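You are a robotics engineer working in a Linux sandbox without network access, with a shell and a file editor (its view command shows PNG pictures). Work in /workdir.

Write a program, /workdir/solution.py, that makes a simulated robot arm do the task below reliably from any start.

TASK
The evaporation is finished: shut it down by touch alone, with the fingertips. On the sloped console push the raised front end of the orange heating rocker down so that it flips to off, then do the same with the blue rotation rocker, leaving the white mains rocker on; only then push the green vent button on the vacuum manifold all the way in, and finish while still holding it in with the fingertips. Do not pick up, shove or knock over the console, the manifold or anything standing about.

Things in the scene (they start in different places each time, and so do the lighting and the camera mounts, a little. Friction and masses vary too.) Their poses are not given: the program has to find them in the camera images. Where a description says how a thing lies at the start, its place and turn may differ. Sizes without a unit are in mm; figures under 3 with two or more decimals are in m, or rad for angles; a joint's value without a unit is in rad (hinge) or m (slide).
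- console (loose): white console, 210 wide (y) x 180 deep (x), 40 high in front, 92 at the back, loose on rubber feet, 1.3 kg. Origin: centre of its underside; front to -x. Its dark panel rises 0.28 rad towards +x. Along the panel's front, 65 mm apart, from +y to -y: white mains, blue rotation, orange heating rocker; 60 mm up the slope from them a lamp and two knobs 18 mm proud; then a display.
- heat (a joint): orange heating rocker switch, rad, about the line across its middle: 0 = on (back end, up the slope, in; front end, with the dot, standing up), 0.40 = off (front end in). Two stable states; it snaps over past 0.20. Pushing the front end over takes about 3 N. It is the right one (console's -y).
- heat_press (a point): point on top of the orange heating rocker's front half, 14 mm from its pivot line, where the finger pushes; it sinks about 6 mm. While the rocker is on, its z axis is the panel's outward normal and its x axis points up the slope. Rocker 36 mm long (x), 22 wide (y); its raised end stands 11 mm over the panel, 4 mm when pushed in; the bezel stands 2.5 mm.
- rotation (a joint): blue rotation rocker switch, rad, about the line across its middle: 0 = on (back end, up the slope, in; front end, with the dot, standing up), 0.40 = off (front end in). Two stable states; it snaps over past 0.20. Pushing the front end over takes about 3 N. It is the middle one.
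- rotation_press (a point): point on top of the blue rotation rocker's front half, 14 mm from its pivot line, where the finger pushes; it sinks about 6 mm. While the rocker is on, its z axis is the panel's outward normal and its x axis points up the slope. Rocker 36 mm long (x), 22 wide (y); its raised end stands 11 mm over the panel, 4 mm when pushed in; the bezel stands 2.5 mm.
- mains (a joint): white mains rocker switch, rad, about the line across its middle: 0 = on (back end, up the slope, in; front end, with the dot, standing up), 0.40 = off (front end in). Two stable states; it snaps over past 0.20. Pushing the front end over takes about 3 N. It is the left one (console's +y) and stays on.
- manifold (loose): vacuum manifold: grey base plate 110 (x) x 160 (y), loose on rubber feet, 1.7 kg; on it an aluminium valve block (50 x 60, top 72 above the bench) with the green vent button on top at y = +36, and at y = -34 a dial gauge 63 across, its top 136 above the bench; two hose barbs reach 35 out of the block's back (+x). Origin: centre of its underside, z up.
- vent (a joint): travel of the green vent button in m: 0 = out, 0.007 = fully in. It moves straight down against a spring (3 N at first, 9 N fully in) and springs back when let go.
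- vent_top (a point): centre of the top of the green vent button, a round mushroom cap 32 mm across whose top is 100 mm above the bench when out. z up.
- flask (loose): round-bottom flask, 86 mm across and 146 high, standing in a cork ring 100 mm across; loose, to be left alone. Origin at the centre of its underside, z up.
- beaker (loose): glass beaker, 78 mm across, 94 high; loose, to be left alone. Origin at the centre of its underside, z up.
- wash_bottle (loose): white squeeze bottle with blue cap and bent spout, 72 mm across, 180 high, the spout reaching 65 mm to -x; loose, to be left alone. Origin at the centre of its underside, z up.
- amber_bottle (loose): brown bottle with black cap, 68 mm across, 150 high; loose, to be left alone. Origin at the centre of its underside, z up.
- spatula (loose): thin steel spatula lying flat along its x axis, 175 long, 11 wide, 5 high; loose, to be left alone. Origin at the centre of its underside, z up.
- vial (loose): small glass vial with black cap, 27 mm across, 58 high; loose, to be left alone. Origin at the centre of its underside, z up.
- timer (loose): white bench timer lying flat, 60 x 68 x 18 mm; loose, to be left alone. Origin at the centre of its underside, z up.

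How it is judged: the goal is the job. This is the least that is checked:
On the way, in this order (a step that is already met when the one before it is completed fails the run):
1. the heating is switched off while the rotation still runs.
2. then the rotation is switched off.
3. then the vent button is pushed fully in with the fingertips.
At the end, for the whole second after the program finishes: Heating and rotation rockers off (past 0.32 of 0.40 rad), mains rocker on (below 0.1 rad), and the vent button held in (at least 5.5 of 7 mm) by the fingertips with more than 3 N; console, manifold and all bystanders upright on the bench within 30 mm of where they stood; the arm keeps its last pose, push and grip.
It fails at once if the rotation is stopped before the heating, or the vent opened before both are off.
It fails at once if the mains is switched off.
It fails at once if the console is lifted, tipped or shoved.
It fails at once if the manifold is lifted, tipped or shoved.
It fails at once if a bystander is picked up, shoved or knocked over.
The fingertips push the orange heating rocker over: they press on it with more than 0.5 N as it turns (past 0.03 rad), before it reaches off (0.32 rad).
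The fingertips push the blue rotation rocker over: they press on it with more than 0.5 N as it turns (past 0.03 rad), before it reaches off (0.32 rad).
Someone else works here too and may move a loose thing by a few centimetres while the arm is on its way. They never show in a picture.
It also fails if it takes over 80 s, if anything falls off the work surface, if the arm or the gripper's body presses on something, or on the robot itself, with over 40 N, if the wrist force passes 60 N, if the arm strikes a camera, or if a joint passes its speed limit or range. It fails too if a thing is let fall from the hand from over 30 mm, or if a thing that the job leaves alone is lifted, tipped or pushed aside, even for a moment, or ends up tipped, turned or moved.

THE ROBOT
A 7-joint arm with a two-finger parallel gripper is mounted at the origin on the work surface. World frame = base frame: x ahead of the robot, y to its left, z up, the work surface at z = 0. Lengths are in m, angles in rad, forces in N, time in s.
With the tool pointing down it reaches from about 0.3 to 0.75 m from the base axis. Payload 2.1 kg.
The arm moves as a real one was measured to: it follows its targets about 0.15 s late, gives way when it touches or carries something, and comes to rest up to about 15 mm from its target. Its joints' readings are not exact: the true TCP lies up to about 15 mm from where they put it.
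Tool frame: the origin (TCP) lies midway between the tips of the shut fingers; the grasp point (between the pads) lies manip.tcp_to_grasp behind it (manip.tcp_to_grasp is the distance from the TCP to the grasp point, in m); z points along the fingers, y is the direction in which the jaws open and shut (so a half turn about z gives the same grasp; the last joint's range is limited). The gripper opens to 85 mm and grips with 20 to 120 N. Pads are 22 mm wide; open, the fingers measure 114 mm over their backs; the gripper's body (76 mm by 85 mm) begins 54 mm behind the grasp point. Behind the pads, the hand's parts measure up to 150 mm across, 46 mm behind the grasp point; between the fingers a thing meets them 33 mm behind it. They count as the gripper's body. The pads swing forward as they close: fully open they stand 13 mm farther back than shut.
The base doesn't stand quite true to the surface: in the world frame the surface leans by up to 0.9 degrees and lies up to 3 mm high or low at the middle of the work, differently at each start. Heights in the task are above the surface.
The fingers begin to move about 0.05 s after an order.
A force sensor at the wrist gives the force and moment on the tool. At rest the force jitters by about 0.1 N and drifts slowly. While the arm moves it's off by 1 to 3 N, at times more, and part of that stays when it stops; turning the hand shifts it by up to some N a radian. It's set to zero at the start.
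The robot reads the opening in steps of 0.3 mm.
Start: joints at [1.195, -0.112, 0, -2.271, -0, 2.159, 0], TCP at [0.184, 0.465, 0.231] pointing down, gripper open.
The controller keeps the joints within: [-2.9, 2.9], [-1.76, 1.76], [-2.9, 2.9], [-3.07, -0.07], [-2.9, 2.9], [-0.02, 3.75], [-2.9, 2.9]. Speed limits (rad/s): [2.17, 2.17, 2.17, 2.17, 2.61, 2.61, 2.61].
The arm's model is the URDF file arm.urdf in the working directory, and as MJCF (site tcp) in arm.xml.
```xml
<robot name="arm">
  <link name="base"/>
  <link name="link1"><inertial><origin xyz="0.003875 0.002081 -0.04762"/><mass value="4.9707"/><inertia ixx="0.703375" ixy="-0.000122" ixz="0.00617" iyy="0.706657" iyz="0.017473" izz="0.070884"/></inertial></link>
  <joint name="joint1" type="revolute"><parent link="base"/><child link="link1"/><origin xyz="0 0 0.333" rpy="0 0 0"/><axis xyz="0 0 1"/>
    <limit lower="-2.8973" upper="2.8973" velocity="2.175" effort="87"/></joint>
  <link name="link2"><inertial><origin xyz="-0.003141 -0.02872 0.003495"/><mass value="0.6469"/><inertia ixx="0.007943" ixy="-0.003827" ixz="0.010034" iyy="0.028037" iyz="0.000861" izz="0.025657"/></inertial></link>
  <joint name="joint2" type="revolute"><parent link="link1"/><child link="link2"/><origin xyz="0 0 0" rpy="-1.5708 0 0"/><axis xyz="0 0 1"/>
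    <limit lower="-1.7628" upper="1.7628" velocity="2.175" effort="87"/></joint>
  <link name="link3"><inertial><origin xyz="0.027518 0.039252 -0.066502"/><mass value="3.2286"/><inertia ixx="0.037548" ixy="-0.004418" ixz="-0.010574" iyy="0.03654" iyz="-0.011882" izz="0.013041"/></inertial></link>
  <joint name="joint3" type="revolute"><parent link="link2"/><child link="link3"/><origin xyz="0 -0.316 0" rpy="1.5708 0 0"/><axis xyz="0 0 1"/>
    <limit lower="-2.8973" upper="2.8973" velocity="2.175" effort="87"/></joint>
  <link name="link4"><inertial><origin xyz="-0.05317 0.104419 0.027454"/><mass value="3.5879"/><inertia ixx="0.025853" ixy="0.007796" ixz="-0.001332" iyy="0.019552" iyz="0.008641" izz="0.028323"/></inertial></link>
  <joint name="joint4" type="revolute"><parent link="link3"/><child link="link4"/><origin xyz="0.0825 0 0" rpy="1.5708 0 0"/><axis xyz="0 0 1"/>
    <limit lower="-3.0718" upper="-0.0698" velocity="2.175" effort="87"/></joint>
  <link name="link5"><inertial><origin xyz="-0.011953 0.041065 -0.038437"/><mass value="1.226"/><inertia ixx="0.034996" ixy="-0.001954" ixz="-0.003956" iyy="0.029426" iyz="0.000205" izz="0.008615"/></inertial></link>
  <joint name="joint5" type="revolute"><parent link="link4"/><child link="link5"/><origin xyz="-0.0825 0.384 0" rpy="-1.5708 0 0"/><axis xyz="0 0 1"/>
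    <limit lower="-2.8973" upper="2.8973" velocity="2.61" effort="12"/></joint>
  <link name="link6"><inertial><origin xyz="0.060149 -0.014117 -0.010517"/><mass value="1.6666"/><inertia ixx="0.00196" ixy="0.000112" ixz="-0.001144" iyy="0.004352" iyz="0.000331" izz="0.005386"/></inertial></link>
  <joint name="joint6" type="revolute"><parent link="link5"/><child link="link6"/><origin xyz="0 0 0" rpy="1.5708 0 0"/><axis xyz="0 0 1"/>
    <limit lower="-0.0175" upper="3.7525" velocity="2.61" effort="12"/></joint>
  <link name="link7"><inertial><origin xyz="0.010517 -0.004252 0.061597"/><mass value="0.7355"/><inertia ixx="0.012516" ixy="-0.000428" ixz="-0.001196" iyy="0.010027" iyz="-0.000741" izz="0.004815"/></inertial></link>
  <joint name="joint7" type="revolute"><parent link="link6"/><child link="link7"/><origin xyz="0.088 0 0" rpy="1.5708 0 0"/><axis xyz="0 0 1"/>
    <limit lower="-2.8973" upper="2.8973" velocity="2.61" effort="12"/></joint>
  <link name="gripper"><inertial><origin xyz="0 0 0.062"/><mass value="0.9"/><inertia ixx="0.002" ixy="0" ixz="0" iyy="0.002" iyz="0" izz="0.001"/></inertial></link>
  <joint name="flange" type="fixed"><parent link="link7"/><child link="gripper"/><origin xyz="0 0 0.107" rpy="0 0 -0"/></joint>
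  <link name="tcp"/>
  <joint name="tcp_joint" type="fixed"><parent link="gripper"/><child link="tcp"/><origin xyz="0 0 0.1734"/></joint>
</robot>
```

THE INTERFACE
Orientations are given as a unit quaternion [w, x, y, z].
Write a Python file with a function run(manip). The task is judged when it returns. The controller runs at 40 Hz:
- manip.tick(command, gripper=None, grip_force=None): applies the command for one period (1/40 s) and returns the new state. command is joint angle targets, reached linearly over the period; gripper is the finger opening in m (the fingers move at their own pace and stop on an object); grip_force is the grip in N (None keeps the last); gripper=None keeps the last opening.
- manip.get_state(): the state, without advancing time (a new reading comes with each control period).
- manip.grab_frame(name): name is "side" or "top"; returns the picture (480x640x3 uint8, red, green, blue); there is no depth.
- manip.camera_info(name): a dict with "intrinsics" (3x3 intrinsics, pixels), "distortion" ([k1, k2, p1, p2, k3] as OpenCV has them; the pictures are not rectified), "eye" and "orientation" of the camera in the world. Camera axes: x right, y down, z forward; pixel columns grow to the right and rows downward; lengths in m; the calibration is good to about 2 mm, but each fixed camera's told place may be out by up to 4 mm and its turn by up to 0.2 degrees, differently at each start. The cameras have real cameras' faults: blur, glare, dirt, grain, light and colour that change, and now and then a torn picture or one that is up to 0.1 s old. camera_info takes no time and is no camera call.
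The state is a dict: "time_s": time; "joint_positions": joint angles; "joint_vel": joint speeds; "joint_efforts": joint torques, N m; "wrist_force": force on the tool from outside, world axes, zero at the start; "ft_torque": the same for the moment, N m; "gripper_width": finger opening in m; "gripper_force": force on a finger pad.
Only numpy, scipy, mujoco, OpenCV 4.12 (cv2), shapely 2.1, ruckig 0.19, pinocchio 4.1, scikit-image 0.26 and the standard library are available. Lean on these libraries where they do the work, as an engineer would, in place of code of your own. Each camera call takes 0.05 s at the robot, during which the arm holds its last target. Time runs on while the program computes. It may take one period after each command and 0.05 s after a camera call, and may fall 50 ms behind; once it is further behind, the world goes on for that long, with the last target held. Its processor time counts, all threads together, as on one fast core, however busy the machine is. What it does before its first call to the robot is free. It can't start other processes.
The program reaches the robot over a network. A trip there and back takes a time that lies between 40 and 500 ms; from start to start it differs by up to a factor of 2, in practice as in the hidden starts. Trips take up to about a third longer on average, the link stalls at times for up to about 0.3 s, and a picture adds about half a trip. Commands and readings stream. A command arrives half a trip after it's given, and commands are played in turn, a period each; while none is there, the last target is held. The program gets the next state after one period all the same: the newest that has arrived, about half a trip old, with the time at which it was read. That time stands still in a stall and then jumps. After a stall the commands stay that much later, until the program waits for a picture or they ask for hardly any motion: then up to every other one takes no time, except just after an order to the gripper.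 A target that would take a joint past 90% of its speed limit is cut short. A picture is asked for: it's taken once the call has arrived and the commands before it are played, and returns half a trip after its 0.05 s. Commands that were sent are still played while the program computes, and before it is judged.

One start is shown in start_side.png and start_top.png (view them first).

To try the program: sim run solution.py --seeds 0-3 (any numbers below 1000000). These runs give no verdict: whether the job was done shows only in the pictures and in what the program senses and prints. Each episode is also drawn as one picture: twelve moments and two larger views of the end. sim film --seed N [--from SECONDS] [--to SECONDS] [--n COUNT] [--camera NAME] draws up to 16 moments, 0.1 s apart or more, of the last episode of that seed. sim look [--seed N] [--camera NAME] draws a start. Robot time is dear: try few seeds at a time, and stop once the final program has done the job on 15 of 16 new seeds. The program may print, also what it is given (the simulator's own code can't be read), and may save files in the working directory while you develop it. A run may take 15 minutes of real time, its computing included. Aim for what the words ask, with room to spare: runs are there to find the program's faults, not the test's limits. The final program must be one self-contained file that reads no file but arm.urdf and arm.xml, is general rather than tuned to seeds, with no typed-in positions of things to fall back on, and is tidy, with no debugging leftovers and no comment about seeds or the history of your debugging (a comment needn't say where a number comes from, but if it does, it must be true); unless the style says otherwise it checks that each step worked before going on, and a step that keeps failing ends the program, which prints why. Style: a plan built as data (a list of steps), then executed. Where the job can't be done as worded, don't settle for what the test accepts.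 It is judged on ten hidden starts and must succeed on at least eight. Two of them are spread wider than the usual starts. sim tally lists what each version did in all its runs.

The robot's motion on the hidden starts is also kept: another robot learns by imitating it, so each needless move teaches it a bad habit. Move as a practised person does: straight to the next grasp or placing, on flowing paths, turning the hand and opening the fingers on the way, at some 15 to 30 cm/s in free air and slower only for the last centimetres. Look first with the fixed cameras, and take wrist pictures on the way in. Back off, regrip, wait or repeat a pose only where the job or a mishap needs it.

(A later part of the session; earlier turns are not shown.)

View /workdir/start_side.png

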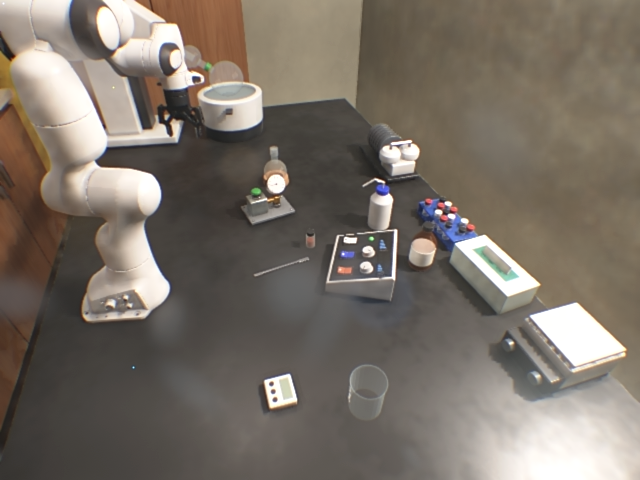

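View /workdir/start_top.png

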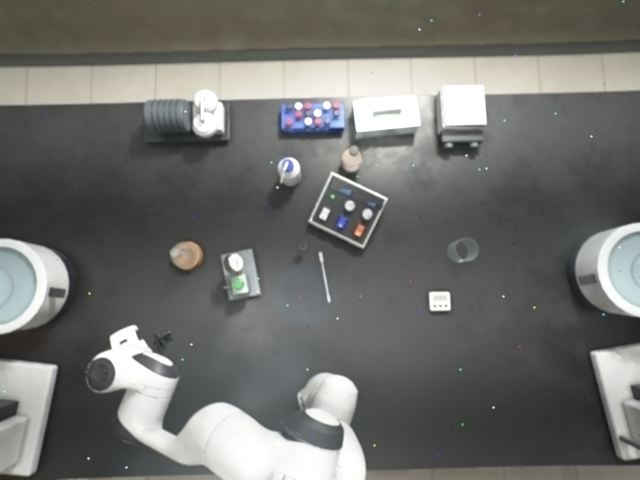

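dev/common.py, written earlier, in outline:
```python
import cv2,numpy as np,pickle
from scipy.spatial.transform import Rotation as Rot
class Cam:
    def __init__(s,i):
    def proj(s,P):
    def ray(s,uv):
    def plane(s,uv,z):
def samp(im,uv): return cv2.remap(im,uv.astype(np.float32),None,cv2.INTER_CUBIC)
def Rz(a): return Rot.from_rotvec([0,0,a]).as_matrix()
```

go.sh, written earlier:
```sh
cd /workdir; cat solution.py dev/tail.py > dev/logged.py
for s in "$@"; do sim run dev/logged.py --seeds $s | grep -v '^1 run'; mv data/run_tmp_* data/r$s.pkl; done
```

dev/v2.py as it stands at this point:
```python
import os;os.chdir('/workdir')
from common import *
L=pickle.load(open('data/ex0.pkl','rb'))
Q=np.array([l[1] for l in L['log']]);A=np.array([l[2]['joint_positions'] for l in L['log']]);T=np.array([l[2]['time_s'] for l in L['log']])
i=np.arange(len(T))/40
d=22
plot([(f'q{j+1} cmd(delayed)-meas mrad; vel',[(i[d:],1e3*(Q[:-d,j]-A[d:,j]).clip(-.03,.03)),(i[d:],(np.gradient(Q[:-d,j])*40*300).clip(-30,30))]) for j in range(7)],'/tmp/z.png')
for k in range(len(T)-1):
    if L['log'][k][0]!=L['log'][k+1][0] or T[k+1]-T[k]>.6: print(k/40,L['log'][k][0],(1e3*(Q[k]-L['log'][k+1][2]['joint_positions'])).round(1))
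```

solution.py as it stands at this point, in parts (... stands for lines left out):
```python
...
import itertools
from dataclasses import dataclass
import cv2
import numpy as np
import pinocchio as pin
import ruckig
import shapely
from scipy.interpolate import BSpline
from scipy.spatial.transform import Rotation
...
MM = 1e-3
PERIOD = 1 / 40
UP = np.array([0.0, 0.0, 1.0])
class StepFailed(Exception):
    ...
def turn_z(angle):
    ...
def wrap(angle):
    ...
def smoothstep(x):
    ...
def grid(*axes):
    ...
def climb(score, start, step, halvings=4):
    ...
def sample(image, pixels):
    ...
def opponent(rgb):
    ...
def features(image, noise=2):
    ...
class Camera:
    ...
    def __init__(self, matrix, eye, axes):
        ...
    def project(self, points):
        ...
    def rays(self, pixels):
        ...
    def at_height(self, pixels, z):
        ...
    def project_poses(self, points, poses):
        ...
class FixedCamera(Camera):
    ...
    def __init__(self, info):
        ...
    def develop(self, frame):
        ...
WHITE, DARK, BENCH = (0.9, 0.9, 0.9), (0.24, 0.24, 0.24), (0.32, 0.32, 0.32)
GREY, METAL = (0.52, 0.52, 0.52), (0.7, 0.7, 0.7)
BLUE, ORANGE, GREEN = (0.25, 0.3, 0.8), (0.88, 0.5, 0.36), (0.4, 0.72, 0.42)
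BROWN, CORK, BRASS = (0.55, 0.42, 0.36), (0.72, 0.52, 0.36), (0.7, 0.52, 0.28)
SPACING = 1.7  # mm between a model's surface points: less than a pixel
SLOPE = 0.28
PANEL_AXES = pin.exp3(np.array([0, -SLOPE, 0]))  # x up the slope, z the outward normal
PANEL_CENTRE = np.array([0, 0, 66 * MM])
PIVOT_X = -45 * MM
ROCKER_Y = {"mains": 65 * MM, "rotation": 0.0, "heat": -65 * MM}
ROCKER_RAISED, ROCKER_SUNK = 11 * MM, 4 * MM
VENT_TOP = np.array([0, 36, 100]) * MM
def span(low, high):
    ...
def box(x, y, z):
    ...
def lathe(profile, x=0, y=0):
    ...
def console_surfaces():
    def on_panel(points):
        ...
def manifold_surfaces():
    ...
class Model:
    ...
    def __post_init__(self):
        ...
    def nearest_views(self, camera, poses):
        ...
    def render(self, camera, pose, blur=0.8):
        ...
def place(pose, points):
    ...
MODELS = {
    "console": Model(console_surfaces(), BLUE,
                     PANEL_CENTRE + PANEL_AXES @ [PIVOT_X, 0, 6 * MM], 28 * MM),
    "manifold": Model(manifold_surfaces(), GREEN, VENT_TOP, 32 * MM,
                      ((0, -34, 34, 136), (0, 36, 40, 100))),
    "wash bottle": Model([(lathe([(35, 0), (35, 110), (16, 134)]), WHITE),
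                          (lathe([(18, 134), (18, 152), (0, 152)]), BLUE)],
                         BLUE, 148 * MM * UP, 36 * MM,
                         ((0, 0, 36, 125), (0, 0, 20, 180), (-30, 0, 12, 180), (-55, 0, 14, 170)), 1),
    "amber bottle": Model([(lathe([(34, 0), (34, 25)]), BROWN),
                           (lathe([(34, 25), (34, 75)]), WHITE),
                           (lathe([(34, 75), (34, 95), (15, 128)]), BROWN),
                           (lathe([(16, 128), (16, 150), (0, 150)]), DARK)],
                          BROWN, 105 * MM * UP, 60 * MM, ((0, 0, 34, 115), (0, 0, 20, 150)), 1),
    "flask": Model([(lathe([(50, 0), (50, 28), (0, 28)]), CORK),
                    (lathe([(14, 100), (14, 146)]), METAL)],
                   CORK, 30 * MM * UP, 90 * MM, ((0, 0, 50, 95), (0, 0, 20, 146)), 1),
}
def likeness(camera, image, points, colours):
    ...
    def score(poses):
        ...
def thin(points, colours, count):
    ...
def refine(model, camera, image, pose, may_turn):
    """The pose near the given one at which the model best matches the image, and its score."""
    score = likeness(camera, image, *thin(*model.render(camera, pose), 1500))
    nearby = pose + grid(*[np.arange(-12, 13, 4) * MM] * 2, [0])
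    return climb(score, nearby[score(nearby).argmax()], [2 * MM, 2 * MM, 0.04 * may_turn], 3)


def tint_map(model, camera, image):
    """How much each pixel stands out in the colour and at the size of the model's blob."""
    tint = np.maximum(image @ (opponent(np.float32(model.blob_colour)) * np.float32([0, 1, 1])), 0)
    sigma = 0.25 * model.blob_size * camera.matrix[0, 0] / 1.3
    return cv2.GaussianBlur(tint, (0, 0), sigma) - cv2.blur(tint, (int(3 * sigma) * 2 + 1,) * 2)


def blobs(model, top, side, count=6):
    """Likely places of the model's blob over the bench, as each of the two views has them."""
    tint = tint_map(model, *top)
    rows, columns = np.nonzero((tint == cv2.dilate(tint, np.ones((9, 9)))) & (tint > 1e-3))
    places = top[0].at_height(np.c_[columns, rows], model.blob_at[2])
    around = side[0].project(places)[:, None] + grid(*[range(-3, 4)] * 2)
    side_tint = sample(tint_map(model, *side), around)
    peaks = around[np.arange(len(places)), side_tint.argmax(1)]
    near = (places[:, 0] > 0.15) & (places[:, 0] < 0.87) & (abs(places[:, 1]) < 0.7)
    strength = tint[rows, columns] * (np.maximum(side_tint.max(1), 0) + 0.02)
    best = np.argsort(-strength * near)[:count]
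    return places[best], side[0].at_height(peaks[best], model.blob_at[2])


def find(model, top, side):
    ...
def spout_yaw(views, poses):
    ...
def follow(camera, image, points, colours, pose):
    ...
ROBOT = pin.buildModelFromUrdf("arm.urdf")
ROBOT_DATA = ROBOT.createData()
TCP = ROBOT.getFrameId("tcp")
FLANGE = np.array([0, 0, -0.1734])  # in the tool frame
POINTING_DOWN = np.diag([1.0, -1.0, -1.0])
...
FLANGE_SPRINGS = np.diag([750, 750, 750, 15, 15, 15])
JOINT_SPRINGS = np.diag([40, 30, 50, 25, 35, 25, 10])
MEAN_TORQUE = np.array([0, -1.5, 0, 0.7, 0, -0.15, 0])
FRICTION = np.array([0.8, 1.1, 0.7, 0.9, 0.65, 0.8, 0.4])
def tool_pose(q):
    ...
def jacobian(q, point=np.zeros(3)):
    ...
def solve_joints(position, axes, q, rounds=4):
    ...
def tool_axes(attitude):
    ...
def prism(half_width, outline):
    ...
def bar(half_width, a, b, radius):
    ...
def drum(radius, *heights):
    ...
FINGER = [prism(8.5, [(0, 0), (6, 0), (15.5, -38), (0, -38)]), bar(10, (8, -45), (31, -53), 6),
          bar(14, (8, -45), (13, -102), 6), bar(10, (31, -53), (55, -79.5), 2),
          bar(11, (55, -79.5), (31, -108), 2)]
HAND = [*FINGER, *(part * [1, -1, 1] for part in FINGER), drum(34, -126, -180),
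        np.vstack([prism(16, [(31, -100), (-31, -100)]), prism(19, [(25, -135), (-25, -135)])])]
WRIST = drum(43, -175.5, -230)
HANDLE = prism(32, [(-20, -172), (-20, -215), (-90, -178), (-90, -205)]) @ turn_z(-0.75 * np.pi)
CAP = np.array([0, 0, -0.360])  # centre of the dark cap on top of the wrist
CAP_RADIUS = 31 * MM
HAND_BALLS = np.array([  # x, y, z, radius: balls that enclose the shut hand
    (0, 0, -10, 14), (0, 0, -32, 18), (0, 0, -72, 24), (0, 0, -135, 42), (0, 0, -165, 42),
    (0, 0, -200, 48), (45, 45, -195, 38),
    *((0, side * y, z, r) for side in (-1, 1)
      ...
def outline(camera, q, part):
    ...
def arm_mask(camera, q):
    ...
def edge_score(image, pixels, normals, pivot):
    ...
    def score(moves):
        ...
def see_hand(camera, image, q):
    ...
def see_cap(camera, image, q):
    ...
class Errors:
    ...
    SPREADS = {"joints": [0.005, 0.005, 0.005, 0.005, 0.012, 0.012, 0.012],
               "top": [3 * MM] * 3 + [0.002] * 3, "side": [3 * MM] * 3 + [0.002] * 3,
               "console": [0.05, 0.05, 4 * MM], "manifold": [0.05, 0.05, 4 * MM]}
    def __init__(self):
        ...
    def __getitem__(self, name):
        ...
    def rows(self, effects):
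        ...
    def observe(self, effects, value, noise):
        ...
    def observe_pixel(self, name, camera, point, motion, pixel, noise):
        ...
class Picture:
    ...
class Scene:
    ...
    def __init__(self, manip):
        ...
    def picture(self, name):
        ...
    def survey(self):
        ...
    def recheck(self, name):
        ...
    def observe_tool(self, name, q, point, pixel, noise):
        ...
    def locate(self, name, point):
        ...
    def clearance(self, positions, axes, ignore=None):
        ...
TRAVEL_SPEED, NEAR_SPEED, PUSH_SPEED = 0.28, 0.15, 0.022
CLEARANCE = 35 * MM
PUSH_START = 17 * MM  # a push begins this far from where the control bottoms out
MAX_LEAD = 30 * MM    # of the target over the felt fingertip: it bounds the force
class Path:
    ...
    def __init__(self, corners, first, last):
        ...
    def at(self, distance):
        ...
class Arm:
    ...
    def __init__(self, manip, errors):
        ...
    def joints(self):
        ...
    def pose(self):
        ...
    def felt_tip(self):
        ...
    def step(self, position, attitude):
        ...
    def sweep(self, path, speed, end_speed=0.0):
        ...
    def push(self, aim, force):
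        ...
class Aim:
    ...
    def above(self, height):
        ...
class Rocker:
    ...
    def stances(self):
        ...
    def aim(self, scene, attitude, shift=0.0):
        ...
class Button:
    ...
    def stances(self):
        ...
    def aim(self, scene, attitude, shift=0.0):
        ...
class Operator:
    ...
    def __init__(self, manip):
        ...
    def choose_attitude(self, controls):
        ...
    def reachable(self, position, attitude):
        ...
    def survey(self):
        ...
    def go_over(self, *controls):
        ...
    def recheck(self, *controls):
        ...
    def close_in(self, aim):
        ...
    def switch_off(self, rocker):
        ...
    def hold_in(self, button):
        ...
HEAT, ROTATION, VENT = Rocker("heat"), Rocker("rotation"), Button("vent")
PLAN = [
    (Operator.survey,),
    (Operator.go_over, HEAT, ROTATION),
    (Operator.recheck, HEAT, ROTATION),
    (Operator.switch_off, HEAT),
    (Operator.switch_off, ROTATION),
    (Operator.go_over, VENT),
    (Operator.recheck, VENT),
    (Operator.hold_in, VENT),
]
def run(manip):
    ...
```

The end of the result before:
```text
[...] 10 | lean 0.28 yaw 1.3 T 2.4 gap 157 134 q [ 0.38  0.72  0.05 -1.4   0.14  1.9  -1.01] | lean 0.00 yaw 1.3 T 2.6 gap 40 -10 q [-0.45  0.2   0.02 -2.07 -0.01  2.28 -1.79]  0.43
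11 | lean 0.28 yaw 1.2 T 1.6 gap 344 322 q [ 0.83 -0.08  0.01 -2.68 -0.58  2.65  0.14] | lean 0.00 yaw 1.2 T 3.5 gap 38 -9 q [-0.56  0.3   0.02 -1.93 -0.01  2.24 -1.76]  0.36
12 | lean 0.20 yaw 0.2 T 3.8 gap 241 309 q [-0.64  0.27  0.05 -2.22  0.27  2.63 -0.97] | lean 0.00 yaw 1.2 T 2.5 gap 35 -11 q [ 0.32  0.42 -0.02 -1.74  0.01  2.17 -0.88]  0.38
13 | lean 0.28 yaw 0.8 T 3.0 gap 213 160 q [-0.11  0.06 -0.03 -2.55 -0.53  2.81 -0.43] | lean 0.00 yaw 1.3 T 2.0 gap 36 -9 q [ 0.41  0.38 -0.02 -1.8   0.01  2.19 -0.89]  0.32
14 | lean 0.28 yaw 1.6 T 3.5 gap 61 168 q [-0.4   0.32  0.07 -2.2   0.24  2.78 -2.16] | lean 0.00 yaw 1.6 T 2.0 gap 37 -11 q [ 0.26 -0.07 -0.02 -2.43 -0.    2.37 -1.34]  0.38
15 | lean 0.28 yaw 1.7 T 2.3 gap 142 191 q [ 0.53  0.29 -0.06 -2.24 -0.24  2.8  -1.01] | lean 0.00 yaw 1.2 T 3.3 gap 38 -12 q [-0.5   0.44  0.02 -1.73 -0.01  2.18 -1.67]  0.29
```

```bash
cd /workdir; cat > dev/t4.py <<'E'
import os,sys,time;os.chdir('/workdir');sys.path.insert(0,'.')
import pickle,numpy as np,cv2
from solution import *
D=pickle.load(open(f'data/s1.pkl','rb'));C={c:FixedCamera(D['info'][c]) for c in('top','side')}
V=[(C[c],features(C[c].develop(D[c][0]))) for c in C];m=MODELS['wash bottle']
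for a in blobs(m,*V,count=12)[0]:print(a.round(3),[sample(tint_map(m,*v),v[0].project(a)[None,None])[0,0].round(2) for v in V],[refine(m,*v,a*[1,1,0],0)[1].round(2) for v in V])
E
python dev/t4.py; bash dev/go.sh 0
```

```text
[ 0.859 -0.003  0.148] [np.float32(0.24), np.float32(-0.31)] [np.float32(0.35), np.float32(0.24)]
[0.865 0.12  0.148] [np.float32(0.29), np.float32(0.05)] [np.float32(0.34), np.float32(0.19)]
[ 0.45  -0.326  0.148] [np.float32(0.53), np.float32(-0.01)] [np.float32(0.53), np.float32(0.13)]
[ 0.749 -0.535  0.148] [np.float32(0.07), np.float32(0.07)] [np.float32(0.1), np.float32(0.16)]
[ 0.369 -0.297  0.148] [np.float32(0.21), np.float32(-0.0)] [np.float32(0.26), np.float32(-0.01)]
[ 0.861 -0.063  0.148] [np.float32(0.26), np.float32(-0.29)] [np.float32(0.45), np.float32(0.29)]
[0.864 0.07  0.148] [np.float32(0.31), np.float32(-0.03)] [np.float32(0.44), np.float32(0.13)]
[0.86  0.024 0.148] [np.float32(0.3), np.float32(-0.07)] [np.float32(0.33), np.float32(-0.03)]
[ 0.38  -0.363  0.148] [np.float32(0.02), np.float32(-0.06)] [np.float32(0.03), np.float32(0.31)]
[ 0.436 -0.227  0.148] [np.float32(0.2), np.float32(-0.01)] [np.float32(0.31), np.float32(-0.03)]
[ 0.781 -0.126  0.148] [np.float32(0.23), np.float32(-0.33)] [np.float32(0.62), np.float32(0.64)]
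[ 0.449 -0.409  0.148] [np.float32(0.0), np.float32(0.28)] [np.float32(0.02), np.float32(0.51)]
seed 0: ran (16.89 s, 0.51 s of it while the program computed)
  peaks (forces smoothed over 0.04 s; joint_speed as a share of its limit): {'wrist_N': 26.56, 'joint_speed': 0.43}
  printed:
    heat 0.006168737794335685 8.862083540460961
    rotation 0.005581025835667538 8.432769370859088
    vent 0.002585937901526114 15.409595600482355
    Heating and rotation are off, and the vent is held in.
seed 0 drawn, picture: /workdir/pics/film_18_0.png
```

```bash
cd /workdir; python - <<'E'
s=open('solution.py').read()
a=s.index("def tint_map");b=s.index("    rows, columns = np.nonzero((tint")
s=s[:a]+'''def blobs(model, top, side, count=8):
    """Likely places of the model's blob over the bench, as each of the two views has them."""
    hue = opponent(np.float32(model.blob_colour)) * np.float32([0, 1, 1])
    sigma = 75 * model.blob_size  # pixels: a quarter of the blob
    tint, side_tint = (cv2.GaussianBlur(np.maximum(image @ hue, 0), (0, 0), sigma)
                       for _, image in (top, side))
    tint -= cv2.blur(tint, (int(3 * sigma) * 2 + 1,) * 2)
'''+s[b:]
s=s.replace("sample(tint_map(model, *side), around)","sample(side_tint, around)").replace("(np.maximum(side_tint.max(1), 0) + 0.02)","(side_tint.max(1) + 0.02)")
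open('solution.py','w').write(s)
E
cat > dev/an.py <<'E'
import os,sys,time;os.chdir('/workdir');sys.path.insert(0,'.')
import pickle,numpy as np,cv2
from solution import *
from common import plot
np.set_printoptions(precision=1,suppress=True,linewidth=170)
rows=[];pics=[]
for sd in sys.argv[1:]:
    L=pickle.load(open(f'data/r{sd}.pkl','rb'));C={c:FixedCamera(L['info'][c]) for c in('top','side')};row=[]
    for i,j,b,n,att,mean,r,poses in L['push']:
        dq=mean[:7];lg=L['log'][max(0,i-10):j+25]
        P=np.array([tool_pose(l[2]['joint_positions']+dq)[0]-b for l in lg])*1e3;T=np.array([tool_pose(l[1]+dq)[0]-b for l in lg])*1e3
        F=np.array([l[2]['wrist_force'] for l in lg]);t=np.arange(len(lg))/40
        ex=np.cross(UP,n) if n[2]<.99 else np.array([0,1.,0]);ex/=np.linalg.norm(ex);es=np.cross(ex,n)
        h=P@n;k=j-i+10
        plot([(f'{sd} lateral a,b; height; target; force',[(t,P@es),(t,P@ex),(t,h.clip(-20,25)),(t,(T@n).clip(-20,25)),(t,F@n)])],'/tmp/a.png',380,260)
        m=(h<22)&(np.arange(len(h))<k+12)
        plot([('f(h)',[(h[m],(F@n)[m].clip(-3,14))])],'/tmp/b.png',280,260)
        row+=[cv2.imread('/tmp/a.png'),cv2.imread('/tmp/b.png')]
        q=L['log'][j-1][2]['joint_positions']
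        print(sd,'lat',np.array([P[k-1]@es,P[k-1]@ex]),'h',round(h[k-1],1),'peakF',(F@n).max().round(1),'tip err',(tool_pose(q+dq)[0]-tool_pose(q)[0])*1e3,'dq',dq*1e3,'z',mean[[21,24]]*1e3)
    rows.append(np.hstack((row+[row[0]*0]*6)[:6])[:,:1980]);row=[]
    for n,im,s,_ in L['pics'][2:6]:
        q=s['joint_positions'];p,R=tool_pose(q);I=C[n].develop(im);und=cv2.remap(im,*C[n].maps,1)
        if n=='side':t,f,k=see_hand(C[n],I,q);pts=[t,f];nom=C[n].project(np.array([p,p+R@FLANGE]));c=C[n].project(p+R@FLANGE*.3)
        else:c,k=see_cap(C[n],I,q);pts=[c];nom=C[n].project(p+R@CAP)[None];pts+=list(C[n].project((drum(31,0)+CAP)@R.T+p)-nom+c)
        print('   ',n,(np.array(pts[:len(nom)])-nom).ravel(),round(k,2),end='')
        u=c.astype(int);h=60;z=cv2.copyMakeBorder(und,h,h,h,h,0)[u[1]:u[1]+2*h,u[0]:u[0]+2*h,::-1]
        z=cv2.resize((255*(z/z.max())**.7).astype('u1'),None,fx=4,fy=4,interpolation=2)
        for a in pts:cv2.circle(z,((a-u+h+.5)*4).astype(int),2,(0,0,255),-1)
        for a in nom:cv2.circle(z,((a-u+h+.5)*4).astype(int),2,(0,255,0),-1)
        row.append(z)
    print();pics.append(np.hstack((row+[row[0]*0]*4)[:4]))
cv2.imwrite('/tmp/z.png',np.vstack(rows));cv2.imwrite('/tmp/z2.png',np.vstack(pics[:4]))
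E
export OMP_NUM_THREADS=1; python dev/t1.py | cut -c60-; python dev/an.py 0
```

View /tmp/z.png

View /tmp/z2.png

View /workdir/pics/film_18_0.png

```text
h 0.71 0.80 yaw -0.58 ambe 0.51 0.42 flas 0.48 0.44  0.76
h 0.62 0.64 yaw 0.22 ambe 0.54 0.50 flas 0.27 0.40  0.74
0.73 0.76 yaw -0.58 ambe 0.49 0.38 flas 0.57 0.56  0.72
h 0.54 0.46 yaw -1.06 ambe 0.47 0.20 flas 0.45 0.54  0.73
 0.74 yaw -0.10 ambe 0.52 0.41 flas 0.52 0.55  0.73
0.51 0.71 yaw 0.14 ambe 0.49 0.34 flas 0.47 0.41  0.66
0.73 0.78 yaw 0.38 ambe 0.55 0.60 flas 0.48 0.58  0.45
50 0.75 yaw -0.34 ambe 0.38 0.27 flas 0.48 0.45  0.52
h 0.71 0.73 yaw 0.38 ambe 0.53 0.57 flas 0.53 0.31  0.7
h 0.55 0.78 yaw -0.26 ambe 0.45 0.46 flas 0.48 0.59  0.71
 0.74 0.76 yaw -0.18 ambe 0.50 0.42 flas 0.49 0.57  0.71
1 0.70 yaw 0.30 ambe 0.41 0.57 flas 0.45 0.54  0.72
 0.68 0.79 yaw 0.22 ambe 0.53 0.53 flas 0.53 0.66  0.68
 0.71 0.76 yaw -0.58 ambe 0.42 0.37 flas 0.38 0.51  0.7
 0.59 0.77 yaw -0.26 ambe 0.40 0.41 flas 0.54 0.65  0.64
sh 0.63 0.80 yaw -0.34 ambe 0.28 0.40 flas 0.41 0.52  0.7
0 lat [-0.2  1.1] h 6.2 peakF 17.8 tip err [-2.8 -2.7 -3.3] dq [-1.1  3.5 -0.7 -2.7  1.  -6.   0. ] z [1.5 0.7]
0 lat [-0.1  1.6] h 5.6 peakF 18.0 tip err [-3.1 -2.5 -3.2] dq [-1.1  3.5 -0.7 -2.7  1.  -6.   0. ] z [1.5 0.7]
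0 lat [-2.2  0.5] h 2.6 peakF 25.2 tip err [-4.6  0.  -3.3] dq [-1.9  3.2 -0.6 -3.7 -0.7 -6.   0. ] z [1.1 0.6]
    top [ 1.8 -0.6] 0.43    side [-1.2  1.6 -0.6  1.8] 0.88    top [ 0.5 -0.5] 0.85    side [-2.5  1.2 -2.1  1.2] 0.87
```

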